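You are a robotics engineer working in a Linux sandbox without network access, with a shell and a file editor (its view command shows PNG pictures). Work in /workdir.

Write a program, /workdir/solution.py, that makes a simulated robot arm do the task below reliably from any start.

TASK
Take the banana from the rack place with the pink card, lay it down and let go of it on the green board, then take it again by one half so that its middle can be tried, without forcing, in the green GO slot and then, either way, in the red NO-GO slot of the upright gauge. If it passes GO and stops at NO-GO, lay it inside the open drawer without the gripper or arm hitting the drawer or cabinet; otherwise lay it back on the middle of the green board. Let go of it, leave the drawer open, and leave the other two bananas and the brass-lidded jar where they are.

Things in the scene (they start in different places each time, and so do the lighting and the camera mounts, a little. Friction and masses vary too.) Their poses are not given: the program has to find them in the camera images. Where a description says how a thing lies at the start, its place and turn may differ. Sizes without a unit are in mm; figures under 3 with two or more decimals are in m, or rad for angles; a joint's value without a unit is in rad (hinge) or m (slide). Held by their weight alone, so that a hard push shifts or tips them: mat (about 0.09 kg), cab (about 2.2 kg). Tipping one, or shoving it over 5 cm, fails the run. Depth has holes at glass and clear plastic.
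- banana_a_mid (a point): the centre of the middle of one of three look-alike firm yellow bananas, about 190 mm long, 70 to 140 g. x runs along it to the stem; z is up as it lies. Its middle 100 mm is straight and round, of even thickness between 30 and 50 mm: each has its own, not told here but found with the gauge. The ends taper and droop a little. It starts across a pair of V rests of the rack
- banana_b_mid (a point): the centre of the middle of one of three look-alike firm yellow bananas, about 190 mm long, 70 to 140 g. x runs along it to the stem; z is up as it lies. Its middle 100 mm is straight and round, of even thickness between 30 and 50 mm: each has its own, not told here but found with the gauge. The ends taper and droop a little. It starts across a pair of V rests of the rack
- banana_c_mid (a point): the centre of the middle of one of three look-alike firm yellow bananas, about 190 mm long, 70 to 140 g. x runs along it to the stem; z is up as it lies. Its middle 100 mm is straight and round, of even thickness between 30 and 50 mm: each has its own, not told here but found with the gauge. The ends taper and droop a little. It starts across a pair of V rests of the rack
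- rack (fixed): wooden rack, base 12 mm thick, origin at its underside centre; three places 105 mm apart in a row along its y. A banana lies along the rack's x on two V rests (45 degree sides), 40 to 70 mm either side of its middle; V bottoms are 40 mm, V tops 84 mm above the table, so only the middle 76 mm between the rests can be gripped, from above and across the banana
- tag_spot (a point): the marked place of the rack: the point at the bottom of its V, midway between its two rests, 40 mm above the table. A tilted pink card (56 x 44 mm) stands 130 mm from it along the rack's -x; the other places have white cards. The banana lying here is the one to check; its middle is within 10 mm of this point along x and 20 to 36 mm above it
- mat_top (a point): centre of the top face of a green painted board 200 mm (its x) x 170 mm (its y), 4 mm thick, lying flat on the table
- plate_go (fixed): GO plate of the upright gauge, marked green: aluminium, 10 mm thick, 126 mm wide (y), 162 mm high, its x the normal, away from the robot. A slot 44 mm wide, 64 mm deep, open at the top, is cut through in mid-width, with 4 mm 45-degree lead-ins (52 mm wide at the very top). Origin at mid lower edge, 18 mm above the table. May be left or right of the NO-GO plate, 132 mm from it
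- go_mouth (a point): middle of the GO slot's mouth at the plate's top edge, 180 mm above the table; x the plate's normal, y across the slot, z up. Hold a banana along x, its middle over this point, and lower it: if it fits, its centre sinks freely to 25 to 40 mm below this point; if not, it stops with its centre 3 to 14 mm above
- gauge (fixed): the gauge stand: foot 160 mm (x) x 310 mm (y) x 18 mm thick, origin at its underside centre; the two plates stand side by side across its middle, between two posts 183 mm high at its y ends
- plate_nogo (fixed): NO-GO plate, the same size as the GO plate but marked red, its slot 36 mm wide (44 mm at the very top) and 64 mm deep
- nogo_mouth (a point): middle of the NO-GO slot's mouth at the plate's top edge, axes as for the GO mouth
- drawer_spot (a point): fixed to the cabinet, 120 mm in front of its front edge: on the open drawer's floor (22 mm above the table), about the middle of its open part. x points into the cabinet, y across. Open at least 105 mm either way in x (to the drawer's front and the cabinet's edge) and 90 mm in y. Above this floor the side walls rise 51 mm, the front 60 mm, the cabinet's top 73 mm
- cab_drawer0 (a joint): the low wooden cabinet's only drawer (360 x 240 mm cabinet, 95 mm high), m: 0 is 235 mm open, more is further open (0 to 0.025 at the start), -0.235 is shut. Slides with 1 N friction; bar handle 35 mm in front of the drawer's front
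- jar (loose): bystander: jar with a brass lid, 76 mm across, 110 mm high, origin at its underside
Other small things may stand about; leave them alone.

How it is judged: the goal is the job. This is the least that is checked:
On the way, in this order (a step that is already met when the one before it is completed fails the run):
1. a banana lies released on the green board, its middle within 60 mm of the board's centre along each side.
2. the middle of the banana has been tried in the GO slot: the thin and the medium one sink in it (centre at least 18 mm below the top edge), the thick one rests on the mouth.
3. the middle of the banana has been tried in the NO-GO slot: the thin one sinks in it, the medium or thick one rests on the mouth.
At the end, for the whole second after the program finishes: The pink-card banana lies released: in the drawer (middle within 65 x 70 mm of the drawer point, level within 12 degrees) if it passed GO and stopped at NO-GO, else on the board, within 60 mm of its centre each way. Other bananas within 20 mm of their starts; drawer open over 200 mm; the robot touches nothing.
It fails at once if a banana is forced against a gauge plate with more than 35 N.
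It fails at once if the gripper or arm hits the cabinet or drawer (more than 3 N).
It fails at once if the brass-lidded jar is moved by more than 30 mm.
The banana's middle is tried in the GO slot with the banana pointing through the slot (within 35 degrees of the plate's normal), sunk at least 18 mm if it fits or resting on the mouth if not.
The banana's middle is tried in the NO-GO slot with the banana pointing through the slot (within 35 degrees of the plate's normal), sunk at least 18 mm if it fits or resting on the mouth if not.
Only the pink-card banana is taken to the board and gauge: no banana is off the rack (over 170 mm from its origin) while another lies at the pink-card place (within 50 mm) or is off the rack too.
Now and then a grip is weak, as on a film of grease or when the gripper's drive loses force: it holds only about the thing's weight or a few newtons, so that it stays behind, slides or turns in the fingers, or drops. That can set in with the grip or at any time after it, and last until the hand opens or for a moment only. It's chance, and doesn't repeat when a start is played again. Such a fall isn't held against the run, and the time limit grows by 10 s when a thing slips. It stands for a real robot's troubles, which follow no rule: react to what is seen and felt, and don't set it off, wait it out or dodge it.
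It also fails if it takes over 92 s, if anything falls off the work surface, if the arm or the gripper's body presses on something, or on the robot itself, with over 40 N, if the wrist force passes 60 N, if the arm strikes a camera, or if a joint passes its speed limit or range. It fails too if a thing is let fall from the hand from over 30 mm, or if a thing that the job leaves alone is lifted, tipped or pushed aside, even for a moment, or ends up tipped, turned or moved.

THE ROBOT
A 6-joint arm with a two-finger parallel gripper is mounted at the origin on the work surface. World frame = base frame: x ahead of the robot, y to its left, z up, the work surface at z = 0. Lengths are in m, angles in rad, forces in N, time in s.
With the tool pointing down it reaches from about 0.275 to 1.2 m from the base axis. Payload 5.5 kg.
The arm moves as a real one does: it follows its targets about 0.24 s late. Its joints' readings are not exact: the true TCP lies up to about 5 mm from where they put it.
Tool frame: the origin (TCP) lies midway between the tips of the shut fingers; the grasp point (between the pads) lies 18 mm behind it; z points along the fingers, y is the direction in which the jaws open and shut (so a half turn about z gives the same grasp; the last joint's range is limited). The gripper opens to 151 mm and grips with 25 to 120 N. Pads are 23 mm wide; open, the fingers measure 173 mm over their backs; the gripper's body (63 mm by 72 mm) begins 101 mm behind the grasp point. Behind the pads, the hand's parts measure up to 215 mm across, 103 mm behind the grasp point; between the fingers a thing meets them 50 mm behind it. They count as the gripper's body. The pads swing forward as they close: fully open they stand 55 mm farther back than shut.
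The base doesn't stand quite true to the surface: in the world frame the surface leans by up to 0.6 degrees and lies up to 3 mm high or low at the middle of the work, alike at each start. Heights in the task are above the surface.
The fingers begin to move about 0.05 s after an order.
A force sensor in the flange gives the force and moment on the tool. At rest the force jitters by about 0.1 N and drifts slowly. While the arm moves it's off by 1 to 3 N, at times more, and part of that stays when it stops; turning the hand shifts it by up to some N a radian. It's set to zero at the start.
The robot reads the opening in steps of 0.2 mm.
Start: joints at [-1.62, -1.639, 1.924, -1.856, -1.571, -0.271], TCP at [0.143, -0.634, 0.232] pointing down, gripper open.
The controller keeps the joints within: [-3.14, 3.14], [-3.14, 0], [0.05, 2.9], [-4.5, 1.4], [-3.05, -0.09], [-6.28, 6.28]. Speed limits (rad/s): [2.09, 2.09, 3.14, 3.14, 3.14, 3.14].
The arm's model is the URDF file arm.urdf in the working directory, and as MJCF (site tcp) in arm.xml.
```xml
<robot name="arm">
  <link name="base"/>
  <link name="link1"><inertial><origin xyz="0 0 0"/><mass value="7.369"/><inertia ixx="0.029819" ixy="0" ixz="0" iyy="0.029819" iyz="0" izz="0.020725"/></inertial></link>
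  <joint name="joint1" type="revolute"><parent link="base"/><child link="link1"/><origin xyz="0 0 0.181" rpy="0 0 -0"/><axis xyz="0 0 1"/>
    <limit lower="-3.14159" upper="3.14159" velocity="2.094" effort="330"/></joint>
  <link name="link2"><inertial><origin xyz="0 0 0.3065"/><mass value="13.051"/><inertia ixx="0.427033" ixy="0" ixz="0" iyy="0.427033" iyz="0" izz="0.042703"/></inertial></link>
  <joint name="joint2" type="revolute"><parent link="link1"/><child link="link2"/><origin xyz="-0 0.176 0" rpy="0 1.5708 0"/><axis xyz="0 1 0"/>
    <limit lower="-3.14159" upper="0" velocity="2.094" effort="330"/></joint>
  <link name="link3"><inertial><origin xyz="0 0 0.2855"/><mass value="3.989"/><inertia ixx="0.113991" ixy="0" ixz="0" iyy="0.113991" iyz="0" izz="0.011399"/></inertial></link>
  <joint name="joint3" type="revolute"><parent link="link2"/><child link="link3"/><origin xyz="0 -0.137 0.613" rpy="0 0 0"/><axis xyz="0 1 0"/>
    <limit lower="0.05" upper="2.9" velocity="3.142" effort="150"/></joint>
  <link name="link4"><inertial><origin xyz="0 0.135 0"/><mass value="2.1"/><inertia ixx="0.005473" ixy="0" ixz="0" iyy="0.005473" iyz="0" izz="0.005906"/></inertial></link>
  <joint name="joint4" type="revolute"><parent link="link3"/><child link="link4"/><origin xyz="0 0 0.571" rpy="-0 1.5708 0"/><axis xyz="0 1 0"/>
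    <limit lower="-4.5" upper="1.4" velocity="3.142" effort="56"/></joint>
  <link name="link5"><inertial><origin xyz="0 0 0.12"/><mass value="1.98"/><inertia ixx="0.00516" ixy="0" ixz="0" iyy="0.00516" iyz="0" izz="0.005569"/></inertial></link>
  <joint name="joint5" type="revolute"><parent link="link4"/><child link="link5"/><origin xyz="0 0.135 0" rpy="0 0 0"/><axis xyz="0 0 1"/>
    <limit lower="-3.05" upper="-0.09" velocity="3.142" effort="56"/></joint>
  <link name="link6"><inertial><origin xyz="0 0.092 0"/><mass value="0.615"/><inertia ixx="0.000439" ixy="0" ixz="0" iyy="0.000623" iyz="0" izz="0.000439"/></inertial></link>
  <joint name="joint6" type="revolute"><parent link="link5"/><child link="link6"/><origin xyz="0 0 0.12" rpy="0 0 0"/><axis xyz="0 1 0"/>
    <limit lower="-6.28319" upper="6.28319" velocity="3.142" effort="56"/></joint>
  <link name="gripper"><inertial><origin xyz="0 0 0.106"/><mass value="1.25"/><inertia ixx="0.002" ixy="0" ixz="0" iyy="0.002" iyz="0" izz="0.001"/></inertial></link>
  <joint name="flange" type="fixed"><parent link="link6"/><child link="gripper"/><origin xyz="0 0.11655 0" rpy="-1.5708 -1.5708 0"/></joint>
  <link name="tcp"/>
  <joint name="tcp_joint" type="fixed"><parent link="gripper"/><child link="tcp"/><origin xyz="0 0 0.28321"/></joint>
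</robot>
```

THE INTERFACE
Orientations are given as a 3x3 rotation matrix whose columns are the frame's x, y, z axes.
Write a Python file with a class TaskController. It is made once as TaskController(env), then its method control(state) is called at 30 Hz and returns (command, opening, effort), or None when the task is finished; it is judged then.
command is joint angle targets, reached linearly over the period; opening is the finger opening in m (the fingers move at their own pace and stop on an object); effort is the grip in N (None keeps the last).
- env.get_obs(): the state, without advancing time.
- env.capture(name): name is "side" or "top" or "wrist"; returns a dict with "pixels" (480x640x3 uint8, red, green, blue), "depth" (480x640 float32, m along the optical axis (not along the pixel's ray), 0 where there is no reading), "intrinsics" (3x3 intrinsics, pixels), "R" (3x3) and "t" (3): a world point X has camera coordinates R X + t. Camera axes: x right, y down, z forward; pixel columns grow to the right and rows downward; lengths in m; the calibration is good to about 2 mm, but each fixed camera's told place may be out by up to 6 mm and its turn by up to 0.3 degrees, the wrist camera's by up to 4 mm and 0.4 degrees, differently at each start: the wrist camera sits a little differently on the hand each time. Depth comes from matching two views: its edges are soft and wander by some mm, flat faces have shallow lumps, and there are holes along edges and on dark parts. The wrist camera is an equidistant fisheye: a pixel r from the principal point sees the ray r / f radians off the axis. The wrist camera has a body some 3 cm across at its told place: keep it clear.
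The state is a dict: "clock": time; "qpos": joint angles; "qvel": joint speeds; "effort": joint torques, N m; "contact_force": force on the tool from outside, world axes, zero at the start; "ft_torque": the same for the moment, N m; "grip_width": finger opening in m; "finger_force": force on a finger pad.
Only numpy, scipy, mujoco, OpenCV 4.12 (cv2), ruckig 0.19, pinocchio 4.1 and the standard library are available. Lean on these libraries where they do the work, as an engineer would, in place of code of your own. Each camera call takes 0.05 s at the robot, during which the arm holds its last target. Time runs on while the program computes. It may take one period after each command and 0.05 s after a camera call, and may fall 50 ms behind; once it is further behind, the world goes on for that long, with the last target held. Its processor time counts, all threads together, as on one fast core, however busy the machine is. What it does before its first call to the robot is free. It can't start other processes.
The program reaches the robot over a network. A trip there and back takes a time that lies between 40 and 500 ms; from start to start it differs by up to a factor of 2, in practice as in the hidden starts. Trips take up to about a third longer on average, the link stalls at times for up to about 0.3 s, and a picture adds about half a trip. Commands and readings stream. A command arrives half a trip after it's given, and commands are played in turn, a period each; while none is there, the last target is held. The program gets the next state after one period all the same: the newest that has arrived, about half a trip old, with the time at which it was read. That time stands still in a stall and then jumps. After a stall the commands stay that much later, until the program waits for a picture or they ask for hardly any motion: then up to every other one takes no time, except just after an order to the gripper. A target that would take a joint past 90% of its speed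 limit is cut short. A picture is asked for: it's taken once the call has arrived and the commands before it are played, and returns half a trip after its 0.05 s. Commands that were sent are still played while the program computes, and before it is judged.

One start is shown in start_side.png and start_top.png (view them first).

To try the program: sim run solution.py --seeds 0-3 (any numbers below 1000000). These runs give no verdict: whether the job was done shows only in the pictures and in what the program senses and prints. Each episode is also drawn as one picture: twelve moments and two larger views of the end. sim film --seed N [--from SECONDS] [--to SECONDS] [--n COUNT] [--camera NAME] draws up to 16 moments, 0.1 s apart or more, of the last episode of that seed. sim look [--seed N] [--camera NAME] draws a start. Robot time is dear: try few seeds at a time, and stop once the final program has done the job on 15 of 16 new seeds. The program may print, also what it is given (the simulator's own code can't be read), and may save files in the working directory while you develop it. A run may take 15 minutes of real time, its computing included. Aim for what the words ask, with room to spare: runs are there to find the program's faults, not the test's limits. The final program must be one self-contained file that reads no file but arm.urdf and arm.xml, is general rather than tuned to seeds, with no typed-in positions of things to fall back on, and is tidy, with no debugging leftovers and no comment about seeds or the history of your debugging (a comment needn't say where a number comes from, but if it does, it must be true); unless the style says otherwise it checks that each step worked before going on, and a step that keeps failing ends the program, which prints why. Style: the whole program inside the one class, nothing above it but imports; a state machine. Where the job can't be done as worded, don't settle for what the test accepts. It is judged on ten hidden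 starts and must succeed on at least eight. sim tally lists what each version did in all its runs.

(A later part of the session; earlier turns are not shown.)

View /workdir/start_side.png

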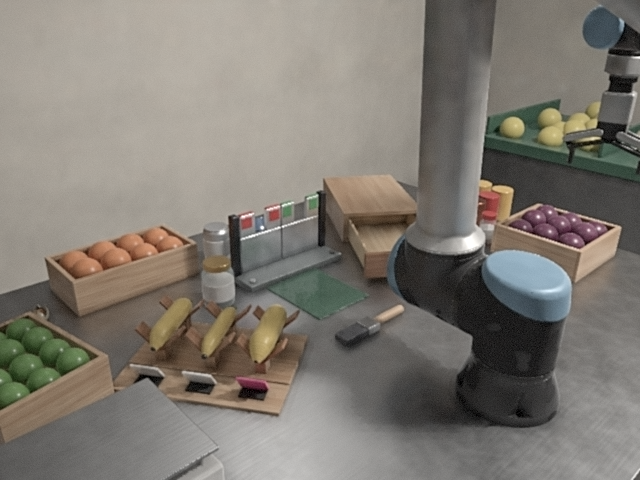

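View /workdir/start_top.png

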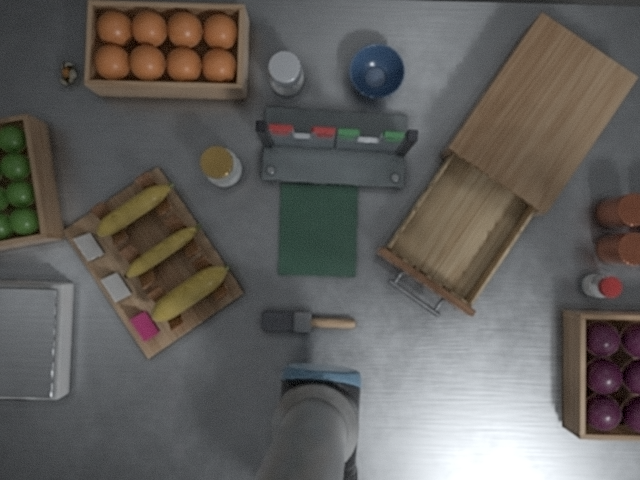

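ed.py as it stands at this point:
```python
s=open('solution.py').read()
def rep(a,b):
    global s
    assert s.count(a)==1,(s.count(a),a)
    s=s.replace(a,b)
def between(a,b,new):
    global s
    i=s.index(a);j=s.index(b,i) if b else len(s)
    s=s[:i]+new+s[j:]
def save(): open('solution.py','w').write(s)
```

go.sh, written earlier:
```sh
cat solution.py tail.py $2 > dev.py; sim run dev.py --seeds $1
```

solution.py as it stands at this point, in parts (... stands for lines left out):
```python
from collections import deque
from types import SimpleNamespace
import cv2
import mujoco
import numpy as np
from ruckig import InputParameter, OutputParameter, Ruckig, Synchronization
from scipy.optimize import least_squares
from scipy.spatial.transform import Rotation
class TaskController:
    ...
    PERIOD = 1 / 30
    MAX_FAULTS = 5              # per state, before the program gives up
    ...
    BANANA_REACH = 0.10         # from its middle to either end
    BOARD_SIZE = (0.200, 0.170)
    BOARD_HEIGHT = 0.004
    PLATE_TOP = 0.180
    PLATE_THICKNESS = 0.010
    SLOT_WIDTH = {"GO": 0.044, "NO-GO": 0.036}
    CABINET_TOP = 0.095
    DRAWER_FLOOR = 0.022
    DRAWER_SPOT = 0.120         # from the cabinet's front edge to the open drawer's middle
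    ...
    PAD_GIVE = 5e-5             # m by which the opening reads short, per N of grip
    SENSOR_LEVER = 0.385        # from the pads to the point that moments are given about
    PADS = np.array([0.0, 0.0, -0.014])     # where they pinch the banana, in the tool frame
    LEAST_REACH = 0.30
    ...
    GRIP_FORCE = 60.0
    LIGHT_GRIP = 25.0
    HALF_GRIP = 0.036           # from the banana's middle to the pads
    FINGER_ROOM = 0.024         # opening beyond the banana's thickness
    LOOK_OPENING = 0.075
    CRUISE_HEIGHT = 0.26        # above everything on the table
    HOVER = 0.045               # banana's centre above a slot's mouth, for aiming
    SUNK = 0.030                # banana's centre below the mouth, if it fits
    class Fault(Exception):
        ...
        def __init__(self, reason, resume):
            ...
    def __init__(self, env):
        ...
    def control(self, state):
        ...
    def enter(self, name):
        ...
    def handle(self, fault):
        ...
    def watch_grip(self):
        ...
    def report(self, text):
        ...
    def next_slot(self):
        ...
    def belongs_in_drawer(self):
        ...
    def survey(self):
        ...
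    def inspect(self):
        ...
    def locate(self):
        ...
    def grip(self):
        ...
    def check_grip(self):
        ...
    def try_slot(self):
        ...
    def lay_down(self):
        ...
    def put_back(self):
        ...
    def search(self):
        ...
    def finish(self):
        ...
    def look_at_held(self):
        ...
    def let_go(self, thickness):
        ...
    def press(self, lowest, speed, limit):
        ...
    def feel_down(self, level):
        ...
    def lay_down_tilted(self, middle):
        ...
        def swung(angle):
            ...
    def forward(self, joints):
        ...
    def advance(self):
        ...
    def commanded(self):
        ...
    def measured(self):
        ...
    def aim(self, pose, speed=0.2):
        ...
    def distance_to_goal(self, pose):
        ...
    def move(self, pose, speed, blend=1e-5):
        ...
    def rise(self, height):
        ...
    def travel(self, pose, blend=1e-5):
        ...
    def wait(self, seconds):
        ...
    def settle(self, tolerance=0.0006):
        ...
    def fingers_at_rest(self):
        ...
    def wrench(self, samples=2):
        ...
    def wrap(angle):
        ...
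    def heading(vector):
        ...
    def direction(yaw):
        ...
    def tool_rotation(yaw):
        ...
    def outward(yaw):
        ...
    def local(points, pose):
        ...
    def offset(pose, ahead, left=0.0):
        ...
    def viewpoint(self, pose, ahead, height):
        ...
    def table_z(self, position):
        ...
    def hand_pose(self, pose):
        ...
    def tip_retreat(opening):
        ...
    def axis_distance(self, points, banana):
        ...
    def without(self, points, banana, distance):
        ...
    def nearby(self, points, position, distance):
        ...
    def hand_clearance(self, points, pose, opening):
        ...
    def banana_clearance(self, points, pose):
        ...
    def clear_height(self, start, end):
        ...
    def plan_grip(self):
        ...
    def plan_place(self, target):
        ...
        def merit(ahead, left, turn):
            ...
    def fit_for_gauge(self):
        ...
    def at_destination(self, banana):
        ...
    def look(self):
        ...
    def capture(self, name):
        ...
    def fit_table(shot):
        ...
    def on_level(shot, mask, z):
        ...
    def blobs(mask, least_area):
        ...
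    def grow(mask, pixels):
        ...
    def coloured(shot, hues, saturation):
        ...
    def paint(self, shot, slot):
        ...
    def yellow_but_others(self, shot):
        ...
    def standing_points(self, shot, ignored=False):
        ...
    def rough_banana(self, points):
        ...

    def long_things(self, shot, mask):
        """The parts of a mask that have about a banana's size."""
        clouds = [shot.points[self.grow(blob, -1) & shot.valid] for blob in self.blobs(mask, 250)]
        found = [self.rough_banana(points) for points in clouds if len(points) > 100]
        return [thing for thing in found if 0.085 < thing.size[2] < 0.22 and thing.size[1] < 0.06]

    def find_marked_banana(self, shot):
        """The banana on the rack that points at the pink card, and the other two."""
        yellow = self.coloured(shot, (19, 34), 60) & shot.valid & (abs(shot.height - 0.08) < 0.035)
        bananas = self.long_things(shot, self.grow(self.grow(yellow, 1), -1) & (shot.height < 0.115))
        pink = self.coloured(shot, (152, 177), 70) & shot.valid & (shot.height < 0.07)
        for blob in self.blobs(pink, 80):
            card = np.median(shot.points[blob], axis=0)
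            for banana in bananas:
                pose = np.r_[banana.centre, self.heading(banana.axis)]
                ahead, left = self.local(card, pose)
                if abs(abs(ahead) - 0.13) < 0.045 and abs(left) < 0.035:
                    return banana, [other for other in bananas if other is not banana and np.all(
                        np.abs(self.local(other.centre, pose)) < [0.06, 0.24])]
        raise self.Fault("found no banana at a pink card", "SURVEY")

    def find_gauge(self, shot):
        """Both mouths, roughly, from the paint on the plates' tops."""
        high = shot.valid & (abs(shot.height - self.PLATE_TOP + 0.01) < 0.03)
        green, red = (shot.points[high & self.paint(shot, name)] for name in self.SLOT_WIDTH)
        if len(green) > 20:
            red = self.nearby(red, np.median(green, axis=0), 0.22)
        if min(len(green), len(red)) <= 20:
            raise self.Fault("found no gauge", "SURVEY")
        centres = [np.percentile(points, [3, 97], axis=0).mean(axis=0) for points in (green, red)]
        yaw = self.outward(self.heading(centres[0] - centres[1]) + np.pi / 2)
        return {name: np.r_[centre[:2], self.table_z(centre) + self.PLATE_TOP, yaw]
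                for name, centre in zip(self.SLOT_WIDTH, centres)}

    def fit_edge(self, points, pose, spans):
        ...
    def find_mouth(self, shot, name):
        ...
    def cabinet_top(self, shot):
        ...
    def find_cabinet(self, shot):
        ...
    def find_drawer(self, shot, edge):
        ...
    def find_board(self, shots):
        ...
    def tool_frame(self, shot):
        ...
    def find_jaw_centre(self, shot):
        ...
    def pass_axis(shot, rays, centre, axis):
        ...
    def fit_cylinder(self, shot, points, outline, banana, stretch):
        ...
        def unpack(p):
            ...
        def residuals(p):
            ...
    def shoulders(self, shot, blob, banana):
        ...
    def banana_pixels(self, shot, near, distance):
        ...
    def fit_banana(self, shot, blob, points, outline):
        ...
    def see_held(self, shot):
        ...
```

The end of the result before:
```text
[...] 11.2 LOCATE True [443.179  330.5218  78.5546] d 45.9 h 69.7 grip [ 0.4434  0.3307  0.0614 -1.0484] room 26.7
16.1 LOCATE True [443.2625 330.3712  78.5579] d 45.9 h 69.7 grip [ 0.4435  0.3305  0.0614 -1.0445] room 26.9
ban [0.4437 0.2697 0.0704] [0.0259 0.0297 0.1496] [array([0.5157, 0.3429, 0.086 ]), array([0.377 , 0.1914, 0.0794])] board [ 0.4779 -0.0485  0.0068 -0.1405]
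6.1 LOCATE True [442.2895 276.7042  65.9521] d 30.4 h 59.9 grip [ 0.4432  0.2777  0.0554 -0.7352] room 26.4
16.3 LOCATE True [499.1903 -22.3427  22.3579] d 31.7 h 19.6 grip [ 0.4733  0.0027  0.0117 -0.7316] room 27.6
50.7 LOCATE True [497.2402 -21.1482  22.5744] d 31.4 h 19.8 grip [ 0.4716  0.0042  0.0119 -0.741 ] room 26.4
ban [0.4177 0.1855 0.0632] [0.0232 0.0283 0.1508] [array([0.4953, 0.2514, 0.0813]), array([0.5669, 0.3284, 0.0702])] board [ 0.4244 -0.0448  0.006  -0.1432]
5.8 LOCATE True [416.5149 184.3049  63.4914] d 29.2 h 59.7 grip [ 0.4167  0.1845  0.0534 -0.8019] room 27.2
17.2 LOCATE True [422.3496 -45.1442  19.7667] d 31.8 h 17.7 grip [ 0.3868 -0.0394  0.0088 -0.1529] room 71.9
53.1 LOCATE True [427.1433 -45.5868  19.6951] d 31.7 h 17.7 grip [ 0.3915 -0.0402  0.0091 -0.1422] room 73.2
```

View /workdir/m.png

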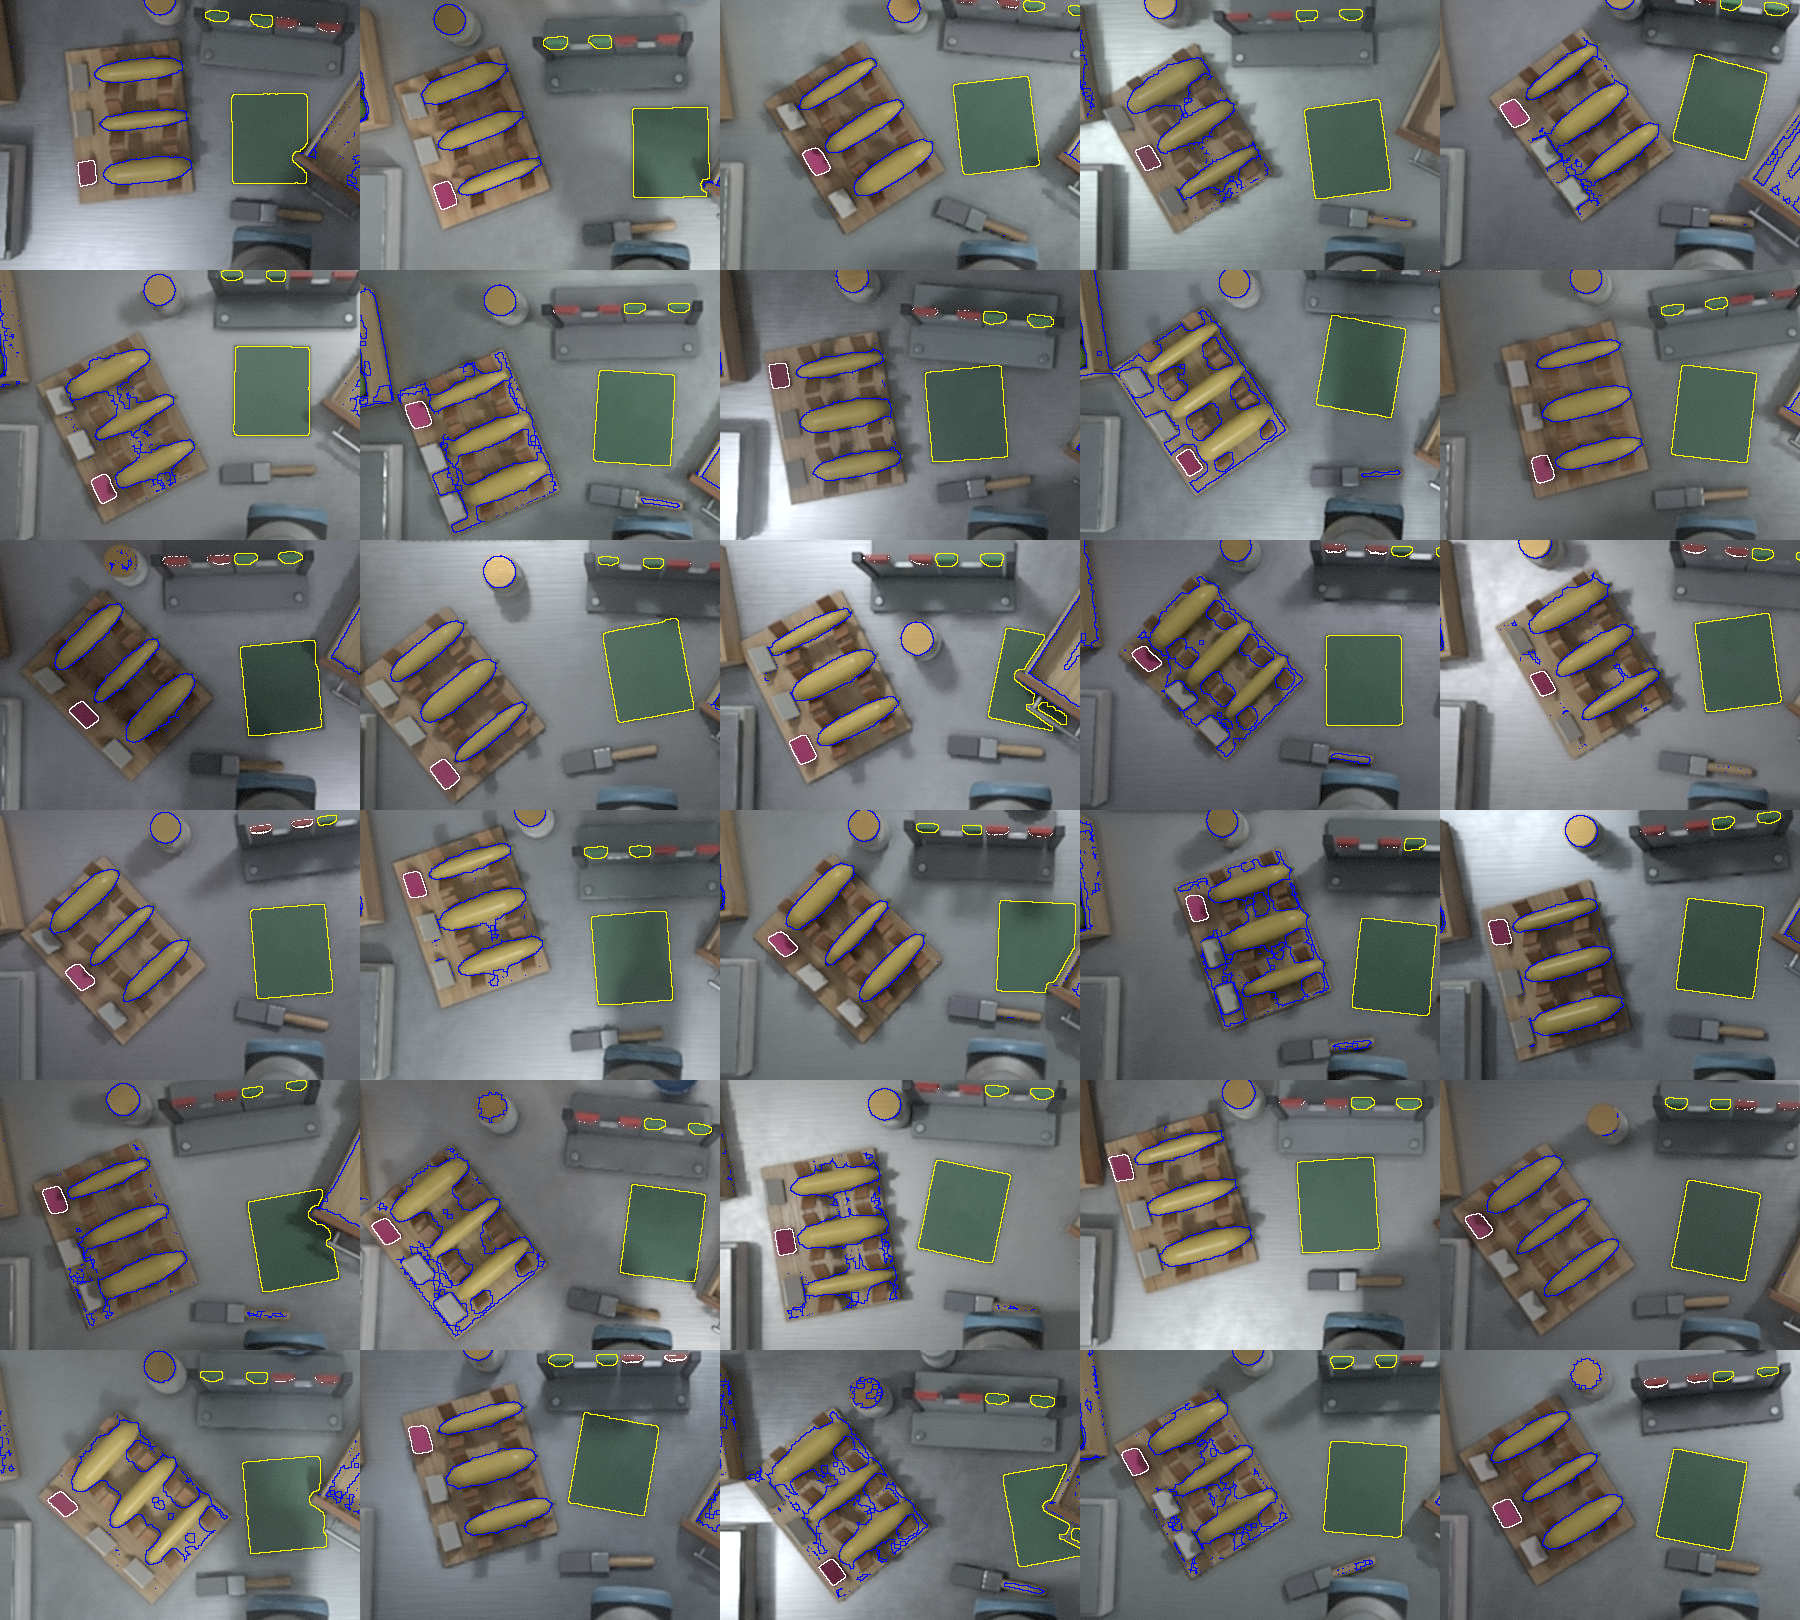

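```bash
cd /workdir; python - <<'E'
from ed import *
between("    def find_marked_banana","    def find_gauge",'''    def find_marked_banana(self, shot):
        """The banana on the rack that points at the pink card, and the other two."""
        pink = self.coloured(shot, (152, 177), 70) & shot.valid & (shot.height < 0.07)
        cards = np.array([np.median(shot.points[blob], axis=0) for blob in self.blobs(pink, 80)])
        raised = ~shot.valid | (abs(shot.height - 0.08) < 0.035)
        findings = []
        for least_hue in (20, 22, 18):      # the light's colour moves the line between wood and peel
            bananas = self.long_things(shot, self.coloured(shot, (least_hue, 34), 60) & raised)
            for banana in bananas:
                pose = np.r_[banana.centre, self.heading(banana.axis)]
                ahead, left = self.local(cards.reshape(-1, 3), pose)
                if np.any((abs(abs(ahead) - 0.13) < 0.045) & (abs(left) < 0.035)):
                    findings.append((banana, [other for other in bananas if other is not banana and np.all(
                        np.abs(self.local(other.centre, pose)) < [0.06, 0.24])]))
        if not findings:
            raise self.Fault("found no banana at a pink card", "SURVEY")
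        return max(findings, key=lambda finding: len(finding[1]))

''')
save()
E
python re_.py 24439 9134 13655 2652 13627| grep -E "ban"; sh go.sh 22,37,18,13
```

```text
ban [0.457  0.2741 0.0844] [0.0394 0.0475 0.167 ] [array([0.5359, 0.3397, 0.0771]), array([0.378 , 0.2089, 0.0681])] board [ 0.4206 -0.0075  0.0089  0.0799]
ban [0.4708 0.3415 0.06  ] [0.0286 0.0282 0.1593] [array([0.5611, 0.3892, 0.0763]), array([0.3808, 0.2879, 0.0695])] board [0.4303 0.0011 0.0021 0.0053]
ban [0.4429 0.3255 0.0858] [0.0347 0.0464 0.1634] [array([0.3497, 0.2822, 0.0767]), array([0.5337, 0.3791, 0.0658])] board [ 0.4823  0.0245  0.0099 -0.2196]
ban [0.4441 0.2691 0.0705] [0.0268 0.0293 0.1481] [array([0.5151, 0.3441, 0.0855]), array([0.3765, 0.1923, 0.0793])] board [ 0.4779 -0.0485  0.0068 -0.1405]
ban [0.4175 0.1854 0.0634] [0.0244 0.027  0.1508] [array([0.4959, 0.2515, 0.0809]), array([0.567 , 0.3284, 0.0701])] board [ 0.4244 -0.0448  0.006  -0.1432]
seed 22: ran (65.03 s, 0.17 s of it while the program computed)
  peaks (forces smoothed over 0.04 s; joint_speed as a share of its limit): {'wrist_N': 30.42, 'joint_speed': 0.72}
  printed:
       mouth GO [ 0.6778  0.06    0.178  -0.002 ]
       mouth NO-GO [ 0.678   0.192   0.1784 -0.0019]
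       banana True [0.3668 0.2995 0.0708] [-0.475  0.88   0.002] d 37.1 sh 70
       grip [ 0.368  0.3    0.058 -1.076] room 25.1
       10.7 held [  2.    0.  -13.5] [1.    0.015 0.   ] w 36.7 jaw 1.1
       place [ 0.449 -0.072  0.005 -0.206] target [ 0.449 -0.072  0.005 -0.206] cpu 0.07 room ban -19.8 hand 0.0
       13.2 held [  3.9   1.2 -12.8] [1.    0.002 0.006] w 36.7 jaw 1.1
       banana True [ 0.4416 -0.1585  0.0446] [-0.881 -0.472  0.023] d 37.2 sh 70
       grip [ 0.474 -0.142  0.03  -2.65 ] room 5.6
    [ 24.0 s] GRIP: the fingers met something on the way down
       banana True [ 0.4507 -0.1689  0.0443] [-0.957 -0.29   0.006] d 37.0 sh 70
       grip [ 0.486 -0.16   0.031 -2.847] room 4.7
       33.8 held [ 36.    0.9 -12.3] [ 1.     0.007 -0.009] w 36.5 jaw 1.1
       35.4 held [ 32.    0.4 -12.7] [ 1.     0.011 -0.009] w 36.5 jaw 1.1
       38.5 held [ 33.9   0.8 -12.2] [ 1.     0.003 -0.012] w 36.5 jaw 1.1
       mouth GO [6.771e-01 5.970e-02 1.783e-01 4.000e-04]
       47.5 held [ 34.    0.7 -12.3] [ 1.     0.008 -0.01 ] w 36.5 jaw 1.1
    [ 48.8 s] GO: sinks, centre -29 mm from the top edge
       50.1 held [ 34.    0.8 -12.5] [ 1.     0.007 -0.012] w 36.5 jaw 1.1
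       mouth NO-GO [ 0.6792  0.1914  0.1783 -0.0034]
       55.3 held [ 34.    0.7 -13.1] [ 1.     0.006 -0.025] w 36.5 jaw 1.1
    [ 56.2 s] NO-GO: rests on the mouth, centre +5 mm from the top edge
       place [ 0.506 -0.203  0.023 -0.279] target [ 0.506 -0.203  0.023 -0.579] cpu 0.05 room ban 19.8 hand 22.3
       58.1 held [ 34.    0.3 -12.9] [ 1.     0.001 -0.01 ] w 36.5 jaw 1.1
       banana True [ 0.506  -0.2025  0.0432] [-0.961  0.275  0.006] d 37.6 sh 70
    [ 63.6 s] done: the banana lies in the drawer
    SURVEY@0.0 INSPECT@0.0 LOCATE@4.2 GRIP@6.5 CHECK_GRIP@10.2 LAY_DOWN@10.7 LOCATE@18.5 GRIP@19.7 LOCATE@24.0 GRIP@27.2 CHECK_GRIP@33.2 TRY_SLOT@33.8 TRY_SLOT@48.8 LAY_DOWN@56.2 LOCATE@62.5 FINISH@63.4 DONE@63.6 thick 0.03990272361846978
       force peaks [(10.0, 'GRIP', 33.9), (15.3, 'LAY_DOWN', 26.0), (17.8, 'LAY_DOWN', 45.0), (23.1, 'GRIP', 12.6), (55.0, 'TRY_SLOT', 9.5), (61.6, 'LAY_DOWN', 10.9)]
    saved 26151
seed 37: ran (21.7 s, 0.12 s of it while the program computed)
  peaks (forces smoothed over 0.04 s; joint_speed as a share of its limit): {'wrist_N': 20.98, 'joint_speed': 0.72}
  printed:
       mouth GO [ 0.6279 -0.0265  0.1766 -0.0629]
       mouth NO-GO [ 0.6363  0.105   0.1767 -0.0677]
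       banana True [0.3816 0.2666 0.069 ] [-0.624  0.781 -0.007] d 36.6 sh 71
       grip [ 0.382  0.267  0.056 -0.897] room 26.6
       9.8 held [  0.9  -1.2 -11.9] [ 1.     0.005 -0.009] w 36.7 jaw -0.1
       place [ 0.403 -0.057  0.003 -0.15 ] target [ 0.408 -0.09   0.003  0.15 ] cpu 0.06 room ban 2.8 hand 0.0
       12.0 held [  0.8  -0.1 -11.5] [ 1.    -0.003  0.005] w 36.7 jaw -0.1
       banana True [ 0.4053 -0.0583  0.0238] [-0.991  0.135  0.003] d 38.7 sh 71
    [ 18.6 s] GRIP: no room for the fingers beside the banana
       banana True [ 0.4045 -0.0582  0.0239] [-0.99   0.138 -0.002] d 38.7 sh 71
    [ 19.3 s] GRIP: no room for the fingers beside the banana
       banana True [ 0.4053 -0.0583  0.0238] [-0.99   0.139  0.003] d 38.7 sh 71
    [ 19.6 s] GRIP: no room for the fingers beside the banana
       banana True [ 0.4054 -0.0583  0.0238] [-0.99   0.139 -0.002] d 38.7 sh 71
    [ 19.9 s] GRIP: no room for the fingers beside the banana
       banana True [ 0.4037 -0.0581  0.024 ] [-0.99   0.138 -0.002] d 38.6 sh 71
    [ 20.2 s] giving up, GRIP keeps failing: no room for the fingers beside the banana
    SURVEY@0.0 INSPECT@0.0 LOCATE@3.9 GRIP@5.8 CHECK_GRIP@9.3 LAY_DOWN@9.8 LOCATE@17.5 GRIP@18.6 LOCATE@18.6 GRIP@19.3 LOCATE@19.3 GRIP@19.6 LOCATE@19.6 GRIP@19.9 LOCATE@19.9 GRIP@20.2 FAILED@20.2 thick 0.039935815121650696
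       force peaks [(5.3, 'LOCATE', 6.4), (9.1, 'GRIP', 17.5), (11.5, 'LAY_DOWN', 6.2), (13.6, 'LAY_DOWN', 10.2), (16.7, 'LAY_DOWN', 13.8)]
    saved 33639
seed 18: ran (55.82 s, 0.12 s of it while the program computed)
  peaks (forces smoothed over 0.04 s; joint_speed as a share of its limit): {'wrist_N': 13.96, 'joint_speed': 0.68}
  printed:
       mouth GO [ 0.7158  0.0361  0.1819 -0.0407]
       mouth NO-GO [ 0.7098 -0.0963  0.1816 -0.0499]
       banana True [0.3728 0.2645 0.0804] [-0.593  0.805  0.   ] d 45.0 sh 70
       grip [ 0.374  0.265  0.064 -0.936] room 22.5
       10.4 held [  2.1   0.9 -15.2] [1.    0.002 0.002] w 44.8 jaw 1.0
       place [ 0.518 -0.003  0.009 -0.145] target [ 0.518 -0.003  0.009 -0.145] cpu 0.04 room ban 22.2 hand 76.9
       12.6 held [  2.2   0.7 -16.3] [1.    0.011 0.009] w 44.8 jaw 1.0
       banana True [ 0.5197 -0.0022  0.032 ] [-0.99   0.139  0.006] d 47.7 sh 70
       grip [ 0.484  0.004  0.014 -0.14 ] room 111.9
       24.0 held [36.4  1.3 10.2] [1.    0.007 0.013] w 33.6 jaw 1.0
    [ 24.0 s] CHECK_GRIP: the banana did not come up properly
       banana True [ 0.52   -0.002   0.0321] [-0.989  0.146  0.01 ] d 47.6 sh 70
       grip [ 0.484  0.004  0.015 -0.147] room 112.1
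       32.4 held [ 36.3   0.7 -18.5] [1.    0.008 0.013] w 45.0 jaw 1.0
       34.1 held [ 34.2   1.  -18. ] [1.   0.01 0.02] w 45.0 jaw 1.0
       35.8 held [ 36.3   1.1 -17.9] [1.    0.015 0.015] w 45.0 jaw 1.0
       mouth GO [ 0.7165  0.0358  0.1816 -0.0462]
       40.4 held [ 36.2   1.1 -18.1] [1.    0.012 0.004] w 45.0 jaw 1.0
    [ 41.3 s] GO: rests on the mouth, centre +7 mm from the top edge
       42.6 held [ 34.2   1.4 -17.7] [1.    0.001 0.015] w 45.0 jaw 1.0
       mouth NO-GO [ 0.7094 -0.0961  0.1818 -0.0475]
       46.0 held [ 34.2   1.4 -18.4] [ 1.    -0.002  0.004] w 45.0 jaw 1.0
    [ 46.8 s] NO-GO: rests on the mouth, centre +13 mm from the top edge
       place [ 0.518 -0.003  0.009 -0.145] target [ 0.518 -0.003  0.009 -0.145] cpu 0.03 room ban 22.2 hand 100.3
       48.3 held [ 34.2   1.1 -18. ] [1.    0.007 0.015] w 45.0 jaw 1.0
       banana True [ 0.5196 -0.0022  0.0321] [-0.989  0.146  0.008] d 47.5 sh 70
    [ 54.4 s] done: the banana lies on the board
    SURVEY@0.0 INSPECT@0.0 LOCATE@4.1 GRIP@6.1 CHECK_GRIP@9.8 LAY_DOWN@10.4 LOCATE@17.6 GRIP@18.7 CHECK_GRIP@22.4 PUT_BACK@24.0 LOCATE@27.3 GRIP@28.2 CHECK_GRIP@31.9 TRY_SLOT@32.4 TRY_SLOT@41.3 LAY_DOWN@46.8 LOCATE@53.3 FINISH@54.2 DONE@54.4 thick 0.04783540683221817
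       force peaks [(9.7, 'GRIP', 17.2), (16.7, 'LAY_DOWN', 15.6), (21.8, 'GRIP', 20.0), (31.3, 'GRIP', 12.7), (40.7, 'TRY_SLOT', 6.2), (46.4, 'TRY_SLOT', 8.2), (52.4, 'LAY_DOWN', 11.2)]
    saved 11825
seed 13: ran (52.14 s)
  peaks (forces smoothed over 0.04 s; joint_speed as a share of its limit): {'wrist_N': 11.32, 'joint_speed': 0.7}
  printed:
       mouth GO [0.6891 0.0481 0.1804 0.0208]
       mouth NO-GO [0.6869 0.1794 0.1807 0.0108]
       banana True [0.4739 0.3325 0.0715] [-0.52   0.854 -0.   ] d 38.2 sh 68
       grip [ 0.476  0.334  0.058 -1.024] room 22.1
       10.1 held [  1.8   2.6 -12.7] [ 1.    -0.002  0.004] w 36.5 jaw 2.9
       place [0.426 0.016 0.008 0.119] target [0.426 0.016 0.008 0.119] cpu 0.04 room ban 23.3 hand 28.6
       12.4 held [  1.9   2.5 -13.1] [1.    0.009 0.005] w 36.5 jaw 2.9
       banana True [0.4245 0.0164 0.0284] [-0.993 -0.121  0.005] d 38.3 sh 68
       grip [0.388 0.015 0.015 0.121] room 53.1
       21.9 held [ 37.9   2.9 -13. ] [1.    0.012 0.009] w 36.5 jaw 2.9
       23.5 held [ 37.9   2.7 -13.1] [1.    0.013 0.008] w 36.5 jaw 2.9
       25.4 held [ 38.    2.6 -13.2] [1.    0.014 0.007] w 36.5 jaw 2.9
       mouth GO [0.6888 0.0479 0.1806 0.0214]
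       33.8 held [ 38.    2.9 -13.2] [1.    0.01  0.005] w 36.5 jaw 2.9
    [ 35.0 s] GO: sinks, centre -29 mm from the top edge
       36.5 held [ 38.    2.6 -13.3] [1.    0.024 0.005] w 36.5 jaw 2.9
       mouth NO-GO [0.6871 0.1796 0.1806 0.0266]
       37.2 held [ 38.    2.7 -13.4] [1.    0.018 0.011] w 36.5 jaw 2.9
       mouth NO-GO [0.6872 0.1796 0.1806 0.0232]
       42.8 held [ 38.    2.6 -13.9] [ 1.     0.02  -0.001] w 36.5 jaw 2.9
    [ 43.6 s] NO-GO: rests on the mouth, centre +5 mm from the top edge
       place [ 0.523 -0.257  0.024 -1.051] target [ 0.528 -0.247  0.024 -0.451] cpu 0.05 room ban 21.9 hand 24.9
       45.5 held [ 40.   3. -14.] [1.    0.002 0.004] w 36.5 jaw 2.9
       banana True [ 0.5218 -0.2556  0.0458] [-0.506  0.863  0.002] d 36.7 sh 68
    [ 50.8 s] done: the banana lies in the drawer
    SURVEY@0.0 INSPECT@0.0 LOCATE@3.9 GRIP@5.8 CHECK_GRIP@9.6 LAY_DOWN@10.1 LOCATE@16.6 GRIP@17.6 CHECK_GRIP@21.2 TRY_SLOT@21.9 TRY_SLOT@35.0 LAY_DOWN@43.6 LOCATE@49.7 FINISH@50.6 DONE@50.8 thick 0.03979915222811699
       force peaks [(9.0, 'GRIP', 14.0), (15.7, 'LAY_DOWN', 13.0), (21.0, 'GRIP', 8.5), (48.9, 'LAY_DOWN', 9.2)]
    saved 17805
seed 13 drawn, picture: /workdir/pics/film_16_13.png
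seed 18 drawn, picture: /workdir/pics/film_16_18.png
seed 22 drawn, picture: /workdir/pics/film_16_22.png
seed 37 drawn, picture: /workdir/pics/film_16_37.png
4 run
```

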